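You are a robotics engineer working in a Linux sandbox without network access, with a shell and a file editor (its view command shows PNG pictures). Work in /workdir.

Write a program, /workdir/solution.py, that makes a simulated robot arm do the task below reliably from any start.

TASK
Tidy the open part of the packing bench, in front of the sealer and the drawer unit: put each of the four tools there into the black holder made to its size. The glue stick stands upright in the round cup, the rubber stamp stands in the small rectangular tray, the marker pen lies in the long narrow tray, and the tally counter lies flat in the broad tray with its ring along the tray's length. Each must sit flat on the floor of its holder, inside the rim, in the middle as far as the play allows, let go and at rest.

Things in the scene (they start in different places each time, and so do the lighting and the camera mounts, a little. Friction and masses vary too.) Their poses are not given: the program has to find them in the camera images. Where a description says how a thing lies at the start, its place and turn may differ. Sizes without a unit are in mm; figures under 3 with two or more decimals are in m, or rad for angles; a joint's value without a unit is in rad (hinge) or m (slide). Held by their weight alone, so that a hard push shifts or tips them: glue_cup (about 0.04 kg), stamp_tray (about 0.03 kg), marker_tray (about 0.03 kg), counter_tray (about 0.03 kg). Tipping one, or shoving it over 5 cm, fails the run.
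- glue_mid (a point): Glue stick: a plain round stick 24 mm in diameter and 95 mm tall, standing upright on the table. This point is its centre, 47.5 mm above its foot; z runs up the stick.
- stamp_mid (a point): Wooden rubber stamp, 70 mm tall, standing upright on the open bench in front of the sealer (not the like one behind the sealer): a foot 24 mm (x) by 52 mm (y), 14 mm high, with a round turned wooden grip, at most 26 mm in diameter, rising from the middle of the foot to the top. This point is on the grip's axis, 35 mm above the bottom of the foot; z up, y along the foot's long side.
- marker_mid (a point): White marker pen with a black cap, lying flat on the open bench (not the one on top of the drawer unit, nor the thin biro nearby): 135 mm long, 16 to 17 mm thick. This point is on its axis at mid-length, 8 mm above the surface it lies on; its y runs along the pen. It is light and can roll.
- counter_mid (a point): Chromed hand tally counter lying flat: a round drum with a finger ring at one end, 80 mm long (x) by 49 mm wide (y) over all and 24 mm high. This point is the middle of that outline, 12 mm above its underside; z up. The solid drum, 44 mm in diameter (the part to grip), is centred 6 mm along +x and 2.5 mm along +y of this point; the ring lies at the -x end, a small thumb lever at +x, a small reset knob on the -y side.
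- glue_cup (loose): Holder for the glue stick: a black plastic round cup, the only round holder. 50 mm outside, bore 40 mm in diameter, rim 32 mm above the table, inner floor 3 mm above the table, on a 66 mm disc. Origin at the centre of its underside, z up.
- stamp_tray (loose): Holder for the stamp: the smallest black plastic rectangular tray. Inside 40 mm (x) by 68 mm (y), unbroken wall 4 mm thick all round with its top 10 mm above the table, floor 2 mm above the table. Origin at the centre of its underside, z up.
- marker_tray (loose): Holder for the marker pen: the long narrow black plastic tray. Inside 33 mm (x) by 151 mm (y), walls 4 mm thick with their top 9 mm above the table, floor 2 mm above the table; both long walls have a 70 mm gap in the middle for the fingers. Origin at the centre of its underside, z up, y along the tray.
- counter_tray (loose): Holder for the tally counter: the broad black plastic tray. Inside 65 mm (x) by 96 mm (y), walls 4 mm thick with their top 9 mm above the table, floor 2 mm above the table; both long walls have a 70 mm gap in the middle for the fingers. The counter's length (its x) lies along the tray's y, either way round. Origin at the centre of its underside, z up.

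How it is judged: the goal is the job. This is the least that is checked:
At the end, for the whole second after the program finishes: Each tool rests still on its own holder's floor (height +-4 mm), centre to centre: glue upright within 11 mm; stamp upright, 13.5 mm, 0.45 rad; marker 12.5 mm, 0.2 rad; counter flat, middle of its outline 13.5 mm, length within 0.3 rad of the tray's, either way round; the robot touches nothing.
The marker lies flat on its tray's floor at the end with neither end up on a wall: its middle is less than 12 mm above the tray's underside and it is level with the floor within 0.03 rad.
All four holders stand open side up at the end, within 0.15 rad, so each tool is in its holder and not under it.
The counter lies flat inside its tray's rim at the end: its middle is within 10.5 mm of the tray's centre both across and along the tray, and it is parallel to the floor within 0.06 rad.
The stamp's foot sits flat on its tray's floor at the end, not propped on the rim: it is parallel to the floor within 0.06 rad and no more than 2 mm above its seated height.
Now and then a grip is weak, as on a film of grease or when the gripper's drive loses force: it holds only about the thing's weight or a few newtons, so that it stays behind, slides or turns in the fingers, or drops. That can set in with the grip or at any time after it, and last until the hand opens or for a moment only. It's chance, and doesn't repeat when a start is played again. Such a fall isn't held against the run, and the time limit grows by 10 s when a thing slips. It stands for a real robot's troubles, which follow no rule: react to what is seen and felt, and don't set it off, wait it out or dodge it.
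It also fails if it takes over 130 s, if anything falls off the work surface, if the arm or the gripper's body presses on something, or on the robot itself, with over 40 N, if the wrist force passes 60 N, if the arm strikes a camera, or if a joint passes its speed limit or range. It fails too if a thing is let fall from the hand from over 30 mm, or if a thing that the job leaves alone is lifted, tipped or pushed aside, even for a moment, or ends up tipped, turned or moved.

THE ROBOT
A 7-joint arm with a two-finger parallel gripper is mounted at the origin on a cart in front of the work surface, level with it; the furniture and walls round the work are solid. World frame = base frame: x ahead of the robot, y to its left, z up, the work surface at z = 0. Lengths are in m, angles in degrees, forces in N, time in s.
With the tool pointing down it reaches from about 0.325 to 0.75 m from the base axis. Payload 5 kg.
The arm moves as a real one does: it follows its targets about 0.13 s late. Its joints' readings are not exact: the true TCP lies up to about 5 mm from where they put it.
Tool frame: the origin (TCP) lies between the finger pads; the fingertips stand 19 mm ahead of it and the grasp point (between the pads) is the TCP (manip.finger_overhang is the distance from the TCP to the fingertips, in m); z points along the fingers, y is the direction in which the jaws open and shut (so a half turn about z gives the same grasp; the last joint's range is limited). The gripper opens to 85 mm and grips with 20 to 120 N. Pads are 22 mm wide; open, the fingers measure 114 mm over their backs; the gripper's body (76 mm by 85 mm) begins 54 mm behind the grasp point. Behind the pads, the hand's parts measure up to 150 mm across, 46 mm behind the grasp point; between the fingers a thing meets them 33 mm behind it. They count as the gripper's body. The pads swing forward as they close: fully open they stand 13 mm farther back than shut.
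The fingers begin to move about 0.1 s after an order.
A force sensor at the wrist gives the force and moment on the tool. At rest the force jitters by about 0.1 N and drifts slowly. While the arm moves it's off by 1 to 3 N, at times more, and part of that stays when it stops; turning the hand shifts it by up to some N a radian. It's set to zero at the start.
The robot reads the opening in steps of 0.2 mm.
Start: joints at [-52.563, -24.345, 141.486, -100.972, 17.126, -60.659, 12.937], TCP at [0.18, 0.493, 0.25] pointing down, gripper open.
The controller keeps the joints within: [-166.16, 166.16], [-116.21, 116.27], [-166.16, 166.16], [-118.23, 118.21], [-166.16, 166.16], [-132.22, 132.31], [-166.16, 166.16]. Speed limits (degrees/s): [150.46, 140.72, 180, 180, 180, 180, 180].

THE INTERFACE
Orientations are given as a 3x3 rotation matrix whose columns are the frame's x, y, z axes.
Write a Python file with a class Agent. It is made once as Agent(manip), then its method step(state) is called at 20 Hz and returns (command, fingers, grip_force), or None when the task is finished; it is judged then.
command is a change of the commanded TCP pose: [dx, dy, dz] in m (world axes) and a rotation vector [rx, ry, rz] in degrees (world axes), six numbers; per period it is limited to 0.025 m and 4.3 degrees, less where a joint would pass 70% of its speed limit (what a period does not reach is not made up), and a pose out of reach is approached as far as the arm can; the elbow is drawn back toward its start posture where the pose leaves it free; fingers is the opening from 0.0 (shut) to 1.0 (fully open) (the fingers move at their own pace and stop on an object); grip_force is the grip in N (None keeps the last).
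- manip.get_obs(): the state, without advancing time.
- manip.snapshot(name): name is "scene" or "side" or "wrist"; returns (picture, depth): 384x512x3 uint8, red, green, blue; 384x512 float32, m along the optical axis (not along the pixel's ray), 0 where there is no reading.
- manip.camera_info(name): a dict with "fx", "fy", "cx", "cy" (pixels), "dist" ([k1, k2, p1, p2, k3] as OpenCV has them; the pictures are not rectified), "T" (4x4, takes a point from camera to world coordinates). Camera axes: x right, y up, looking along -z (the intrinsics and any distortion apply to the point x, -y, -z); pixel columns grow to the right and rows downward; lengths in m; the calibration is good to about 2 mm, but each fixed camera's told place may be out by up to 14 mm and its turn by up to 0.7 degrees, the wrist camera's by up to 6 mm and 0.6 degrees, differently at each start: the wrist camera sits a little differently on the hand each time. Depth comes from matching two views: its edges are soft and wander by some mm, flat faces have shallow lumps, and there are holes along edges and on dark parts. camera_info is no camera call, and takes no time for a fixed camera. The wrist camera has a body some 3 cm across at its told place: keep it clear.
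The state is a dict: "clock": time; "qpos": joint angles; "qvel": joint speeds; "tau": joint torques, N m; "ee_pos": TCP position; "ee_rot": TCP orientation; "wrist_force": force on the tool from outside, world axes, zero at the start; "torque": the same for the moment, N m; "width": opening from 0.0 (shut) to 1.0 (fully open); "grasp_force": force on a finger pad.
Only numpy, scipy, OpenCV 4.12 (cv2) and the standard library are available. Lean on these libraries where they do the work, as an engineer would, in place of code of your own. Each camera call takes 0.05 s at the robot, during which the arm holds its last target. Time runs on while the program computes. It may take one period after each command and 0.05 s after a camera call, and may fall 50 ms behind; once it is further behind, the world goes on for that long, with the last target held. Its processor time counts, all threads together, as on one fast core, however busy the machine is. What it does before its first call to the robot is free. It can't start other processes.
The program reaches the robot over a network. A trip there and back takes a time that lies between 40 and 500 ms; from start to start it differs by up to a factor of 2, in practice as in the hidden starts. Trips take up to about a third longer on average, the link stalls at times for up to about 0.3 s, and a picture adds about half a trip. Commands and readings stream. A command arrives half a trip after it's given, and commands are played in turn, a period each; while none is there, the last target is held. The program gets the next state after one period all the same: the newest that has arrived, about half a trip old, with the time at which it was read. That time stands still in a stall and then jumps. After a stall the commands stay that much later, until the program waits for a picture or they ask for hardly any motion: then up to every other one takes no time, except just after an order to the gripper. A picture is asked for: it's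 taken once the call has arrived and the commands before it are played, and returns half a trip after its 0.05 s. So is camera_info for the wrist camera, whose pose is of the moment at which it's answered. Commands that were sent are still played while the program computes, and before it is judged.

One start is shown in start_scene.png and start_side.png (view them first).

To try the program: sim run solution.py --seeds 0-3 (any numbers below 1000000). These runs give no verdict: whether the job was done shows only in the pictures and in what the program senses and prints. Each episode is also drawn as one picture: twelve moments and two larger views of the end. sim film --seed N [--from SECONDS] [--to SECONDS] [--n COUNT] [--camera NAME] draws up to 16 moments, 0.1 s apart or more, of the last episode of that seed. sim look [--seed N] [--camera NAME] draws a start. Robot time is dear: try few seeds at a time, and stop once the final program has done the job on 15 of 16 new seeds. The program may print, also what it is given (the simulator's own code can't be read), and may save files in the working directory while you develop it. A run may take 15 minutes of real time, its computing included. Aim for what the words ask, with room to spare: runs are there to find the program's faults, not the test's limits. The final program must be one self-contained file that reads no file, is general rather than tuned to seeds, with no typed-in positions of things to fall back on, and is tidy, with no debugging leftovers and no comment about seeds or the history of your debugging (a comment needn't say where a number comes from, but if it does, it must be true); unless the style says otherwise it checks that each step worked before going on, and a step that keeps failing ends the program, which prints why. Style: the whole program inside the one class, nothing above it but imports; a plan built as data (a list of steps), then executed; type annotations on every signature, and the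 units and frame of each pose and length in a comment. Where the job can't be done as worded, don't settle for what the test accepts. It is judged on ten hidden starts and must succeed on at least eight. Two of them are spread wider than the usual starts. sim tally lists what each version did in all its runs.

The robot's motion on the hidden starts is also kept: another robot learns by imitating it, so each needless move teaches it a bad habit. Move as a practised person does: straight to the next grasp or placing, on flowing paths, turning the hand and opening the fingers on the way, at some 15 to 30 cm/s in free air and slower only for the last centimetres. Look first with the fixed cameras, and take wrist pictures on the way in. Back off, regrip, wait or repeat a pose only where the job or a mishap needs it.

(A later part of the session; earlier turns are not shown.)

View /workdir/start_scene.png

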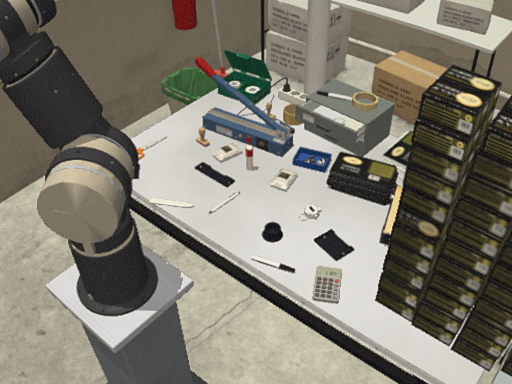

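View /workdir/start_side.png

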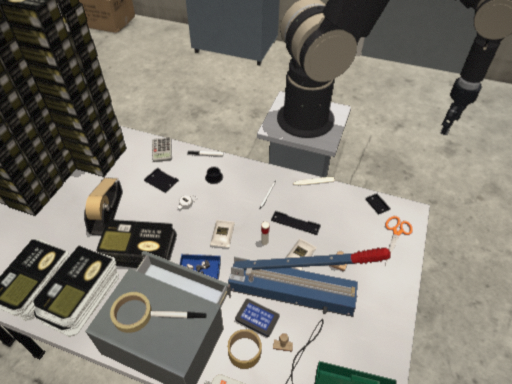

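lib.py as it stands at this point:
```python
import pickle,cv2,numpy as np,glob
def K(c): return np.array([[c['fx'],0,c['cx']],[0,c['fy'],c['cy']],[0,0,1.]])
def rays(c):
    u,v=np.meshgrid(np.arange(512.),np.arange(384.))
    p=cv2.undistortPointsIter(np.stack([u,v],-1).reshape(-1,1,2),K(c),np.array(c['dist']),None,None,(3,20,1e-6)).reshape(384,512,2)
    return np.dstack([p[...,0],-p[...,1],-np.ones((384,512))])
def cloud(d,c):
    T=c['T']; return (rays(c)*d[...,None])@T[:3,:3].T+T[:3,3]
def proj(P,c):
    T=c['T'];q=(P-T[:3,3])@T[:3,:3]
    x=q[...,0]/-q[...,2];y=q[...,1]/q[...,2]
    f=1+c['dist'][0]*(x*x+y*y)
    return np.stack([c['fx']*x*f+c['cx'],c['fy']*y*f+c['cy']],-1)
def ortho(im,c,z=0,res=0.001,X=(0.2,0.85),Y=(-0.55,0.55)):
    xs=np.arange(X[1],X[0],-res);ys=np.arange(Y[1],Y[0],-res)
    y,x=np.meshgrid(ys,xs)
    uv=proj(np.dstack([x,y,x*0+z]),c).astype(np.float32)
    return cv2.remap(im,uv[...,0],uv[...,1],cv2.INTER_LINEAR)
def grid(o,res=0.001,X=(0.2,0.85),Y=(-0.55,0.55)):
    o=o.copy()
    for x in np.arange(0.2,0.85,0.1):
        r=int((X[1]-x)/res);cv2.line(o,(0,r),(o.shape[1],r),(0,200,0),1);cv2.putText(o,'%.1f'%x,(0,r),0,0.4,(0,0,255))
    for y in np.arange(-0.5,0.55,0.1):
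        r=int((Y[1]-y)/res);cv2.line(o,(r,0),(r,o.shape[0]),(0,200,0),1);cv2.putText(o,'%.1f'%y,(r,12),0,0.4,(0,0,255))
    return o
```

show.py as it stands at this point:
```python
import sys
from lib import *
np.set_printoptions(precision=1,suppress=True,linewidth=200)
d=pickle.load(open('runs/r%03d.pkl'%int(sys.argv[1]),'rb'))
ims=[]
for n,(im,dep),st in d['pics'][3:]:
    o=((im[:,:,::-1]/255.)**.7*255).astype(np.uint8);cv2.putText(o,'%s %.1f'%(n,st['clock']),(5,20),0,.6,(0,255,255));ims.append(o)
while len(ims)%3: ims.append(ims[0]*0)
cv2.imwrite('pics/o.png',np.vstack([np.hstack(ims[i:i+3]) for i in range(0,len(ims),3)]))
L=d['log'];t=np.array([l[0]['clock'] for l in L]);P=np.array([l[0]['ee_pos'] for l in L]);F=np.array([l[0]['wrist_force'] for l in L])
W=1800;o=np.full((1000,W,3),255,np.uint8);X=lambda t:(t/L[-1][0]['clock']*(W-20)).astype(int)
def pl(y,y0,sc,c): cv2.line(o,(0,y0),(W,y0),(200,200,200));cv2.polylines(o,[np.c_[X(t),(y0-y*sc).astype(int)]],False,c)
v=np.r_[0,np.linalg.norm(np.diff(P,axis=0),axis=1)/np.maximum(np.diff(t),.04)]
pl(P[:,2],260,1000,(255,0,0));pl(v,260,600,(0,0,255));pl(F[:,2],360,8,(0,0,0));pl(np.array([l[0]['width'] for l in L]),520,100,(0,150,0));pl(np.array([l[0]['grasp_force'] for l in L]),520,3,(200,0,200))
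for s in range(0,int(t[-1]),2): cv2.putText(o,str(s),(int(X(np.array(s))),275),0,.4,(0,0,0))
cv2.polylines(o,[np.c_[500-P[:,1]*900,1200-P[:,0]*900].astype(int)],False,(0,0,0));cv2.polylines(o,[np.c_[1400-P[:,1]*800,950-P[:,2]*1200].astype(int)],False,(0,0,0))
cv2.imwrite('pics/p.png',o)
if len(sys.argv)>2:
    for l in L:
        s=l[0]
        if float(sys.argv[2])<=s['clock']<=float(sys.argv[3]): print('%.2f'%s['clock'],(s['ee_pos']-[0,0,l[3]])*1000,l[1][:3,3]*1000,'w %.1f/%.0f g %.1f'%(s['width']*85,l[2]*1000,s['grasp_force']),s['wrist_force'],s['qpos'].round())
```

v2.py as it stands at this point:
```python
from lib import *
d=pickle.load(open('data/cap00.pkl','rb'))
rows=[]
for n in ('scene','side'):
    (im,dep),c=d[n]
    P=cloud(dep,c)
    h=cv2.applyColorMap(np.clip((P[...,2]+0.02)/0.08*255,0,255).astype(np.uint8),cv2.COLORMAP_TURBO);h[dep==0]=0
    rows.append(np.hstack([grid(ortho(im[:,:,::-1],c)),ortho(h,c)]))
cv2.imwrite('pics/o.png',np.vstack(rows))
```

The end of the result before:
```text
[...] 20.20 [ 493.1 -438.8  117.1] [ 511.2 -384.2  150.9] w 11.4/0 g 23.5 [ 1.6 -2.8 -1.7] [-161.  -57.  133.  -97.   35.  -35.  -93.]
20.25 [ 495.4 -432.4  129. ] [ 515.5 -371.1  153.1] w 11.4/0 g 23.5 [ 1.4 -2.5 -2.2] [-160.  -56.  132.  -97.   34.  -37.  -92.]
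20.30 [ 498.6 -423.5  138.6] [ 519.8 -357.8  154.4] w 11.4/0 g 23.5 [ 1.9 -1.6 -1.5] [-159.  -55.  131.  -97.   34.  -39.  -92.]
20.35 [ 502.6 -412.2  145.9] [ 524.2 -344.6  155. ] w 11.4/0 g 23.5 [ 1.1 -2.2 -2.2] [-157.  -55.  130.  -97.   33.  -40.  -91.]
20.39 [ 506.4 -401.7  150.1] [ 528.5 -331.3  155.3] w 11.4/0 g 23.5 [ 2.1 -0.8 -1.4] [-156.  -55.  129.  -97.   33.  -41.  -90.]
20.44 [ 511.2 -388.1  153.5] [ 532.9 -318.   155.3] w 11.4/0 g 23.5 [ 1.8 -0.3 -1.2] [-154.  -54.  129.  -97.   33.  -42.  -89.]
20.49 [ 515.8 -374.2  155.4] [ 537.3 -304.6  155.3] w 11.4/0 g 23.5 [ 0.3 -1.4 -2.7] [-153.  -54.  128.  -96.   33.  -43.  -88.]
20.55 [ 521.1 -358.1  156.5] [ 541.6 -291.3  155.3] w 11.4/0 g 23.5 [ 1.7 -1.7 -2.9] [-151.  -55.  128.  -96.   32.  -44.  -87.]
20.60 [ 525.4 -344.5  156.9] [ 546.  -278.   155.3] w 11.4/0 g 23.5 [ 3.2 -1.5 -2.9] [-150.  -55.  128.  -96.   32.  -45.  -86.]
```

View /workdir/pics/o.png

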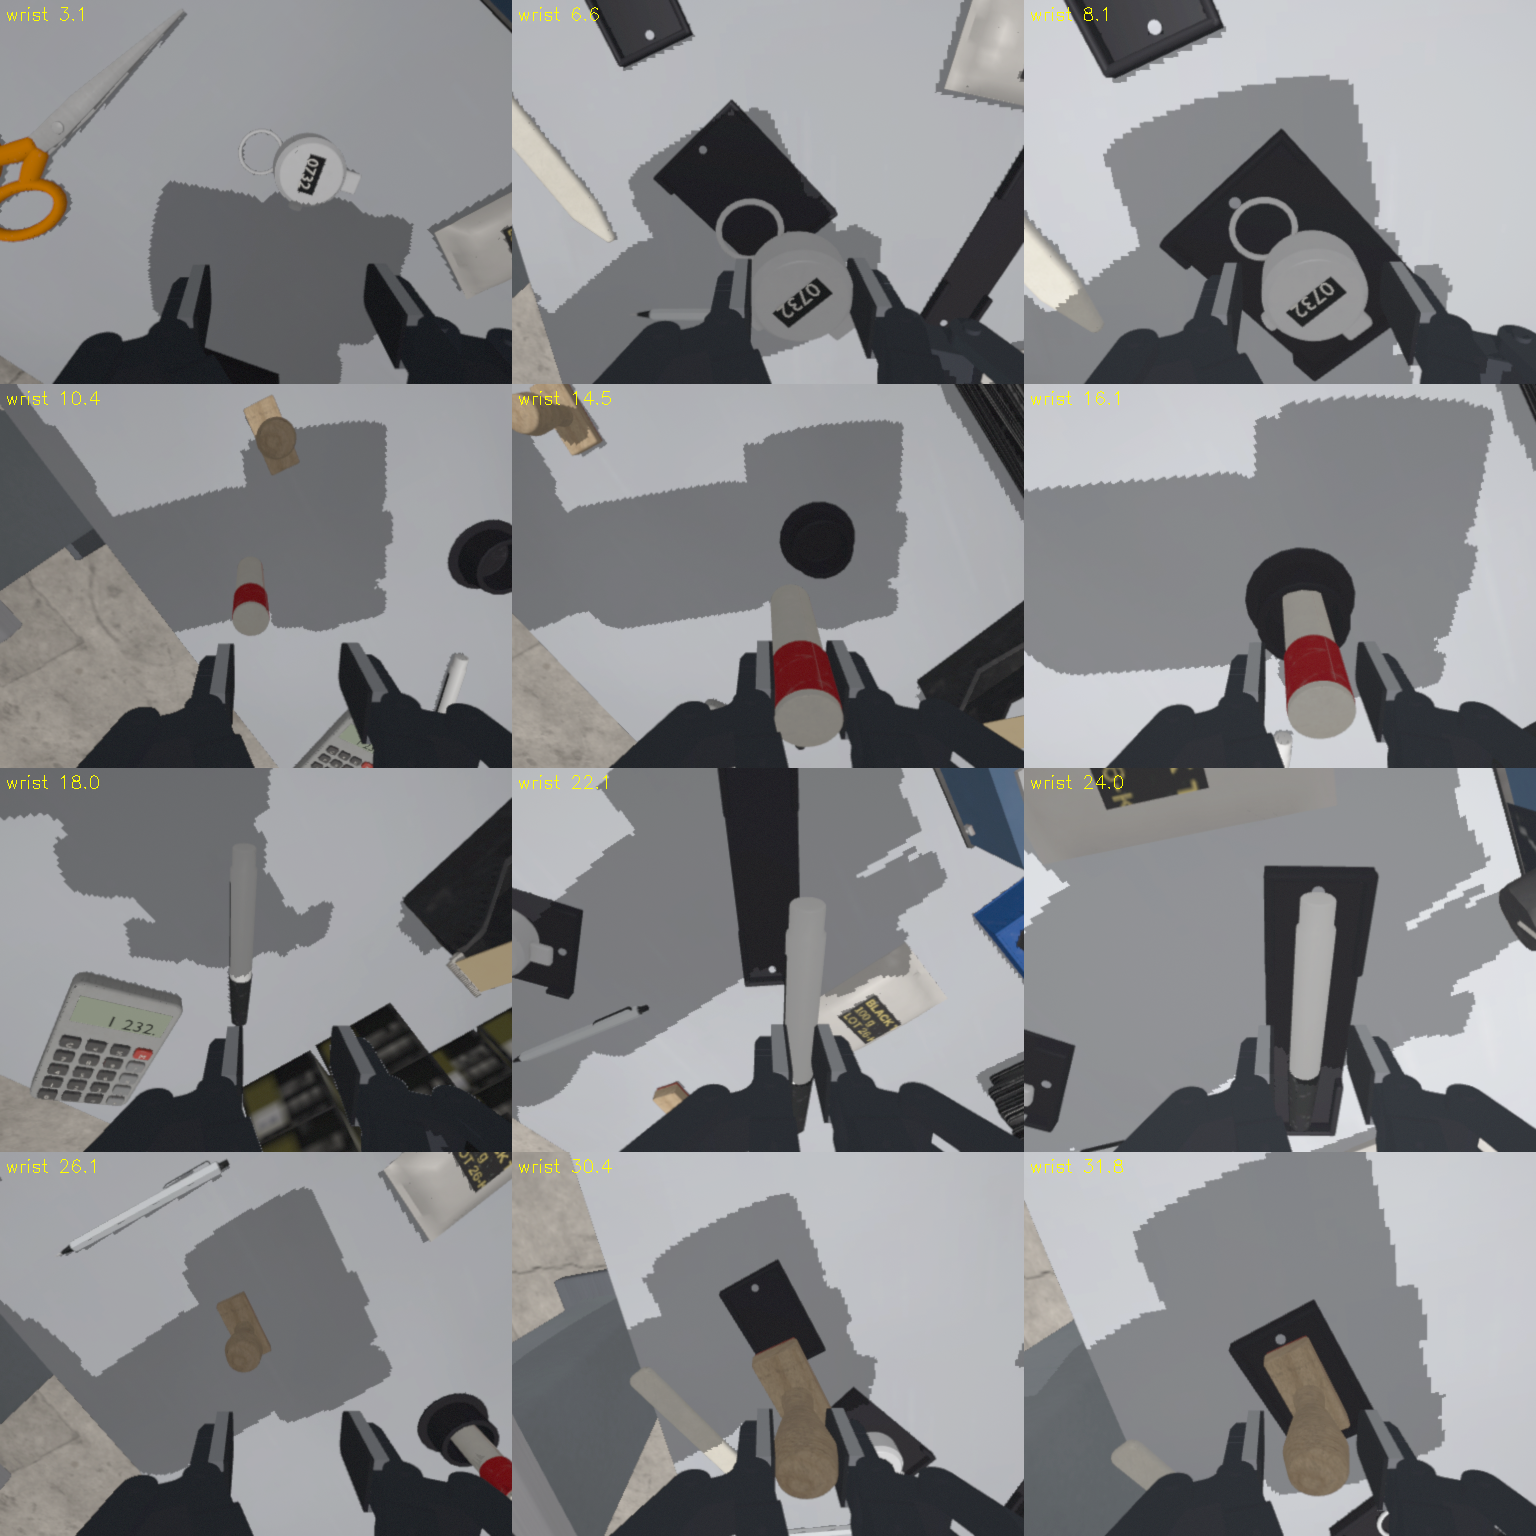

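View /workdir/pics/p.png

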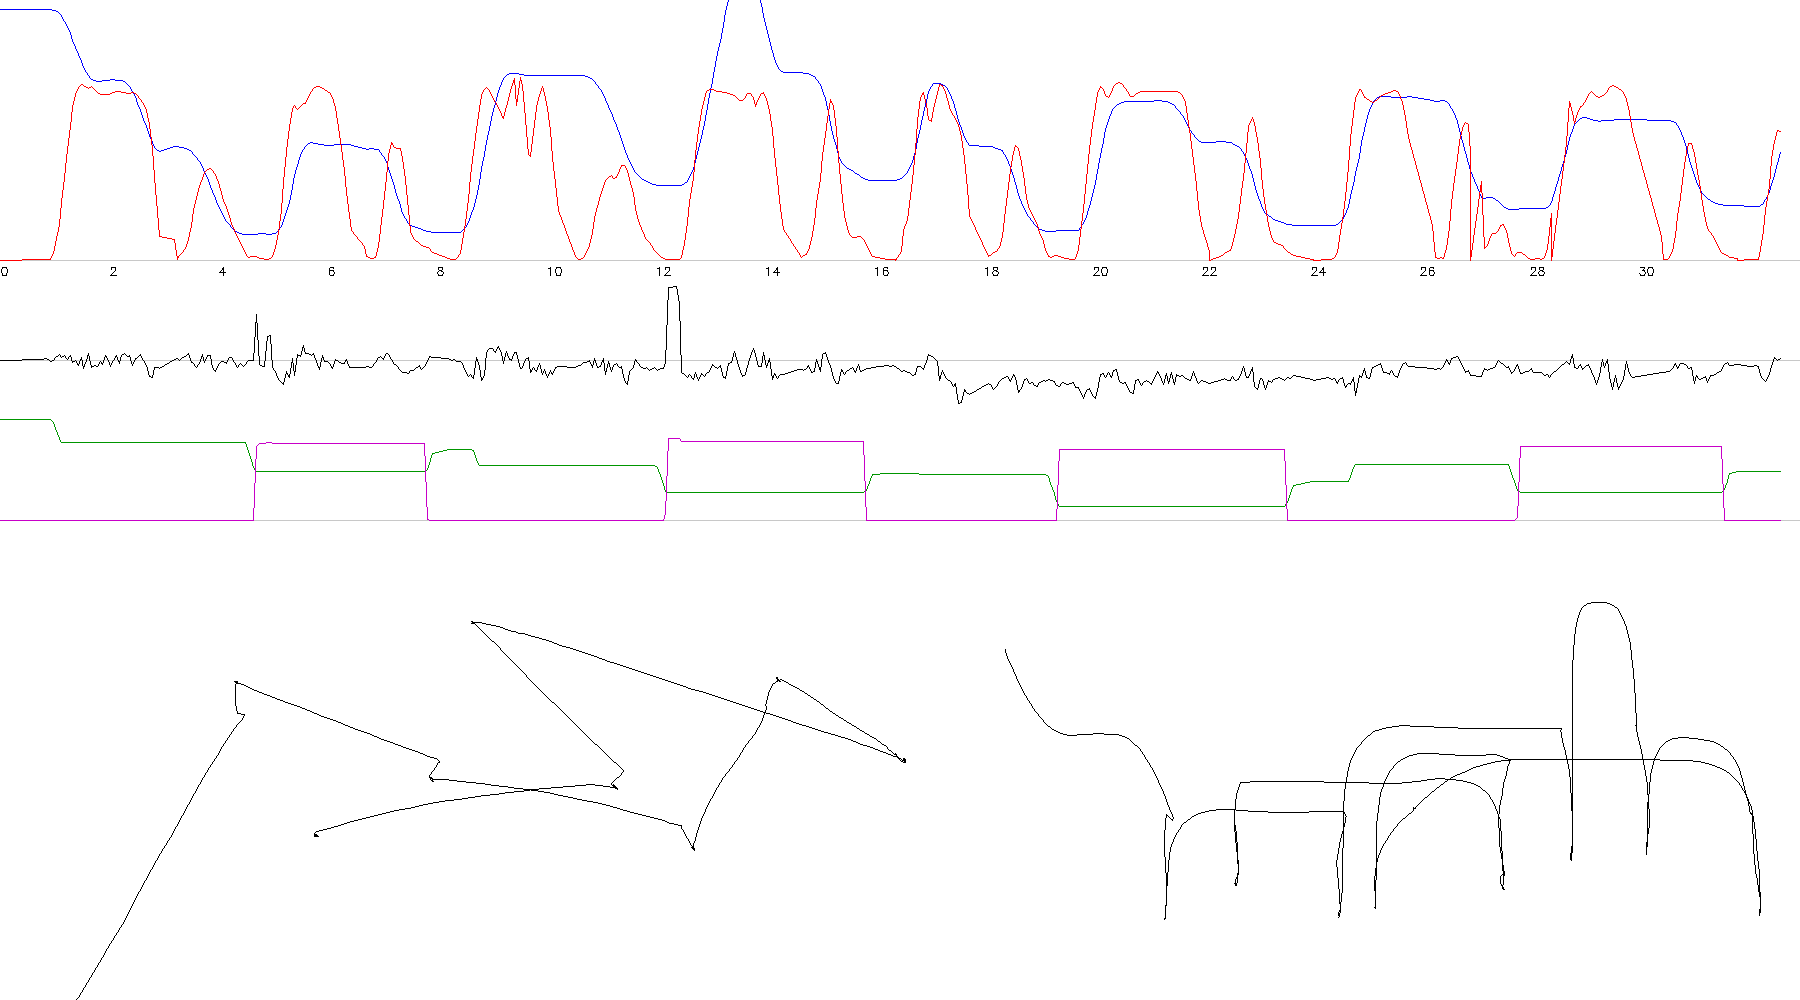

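```bash
cd /workdir; cat > rel.py <<'E'
import sys
from lib import *
d=pickle.load(open('runs/r%03d.pkl'%int(sys.argv[1]),'rb'));ims=[]
for e in [e for e in d['ev'] if e[0]!='seat'][:9]:
    r=e[7][::-1,::-1][30:170];o=cv2.applyColorMap(np.clip(r/.2*255,0,255).astype(np.uint8),cv2.COLORMAP_TURBO);o=cv2.resize(o,None,fx=2,fy=2,interpolation=0);cv2.putText(o,e[0]+' '+e[1],(5,270),0,.5,(255,255,255));ims.append(o)
while len(ims)%3: ims.append(ims[0]*0)
cv2.imwrite('pics/o.png',np.vstack([np.hstack(ims[i:i+3]) for i in range(0,len(ims),3)]))
E
python3 rel.py 0
```

View /workdir/pics/o.png

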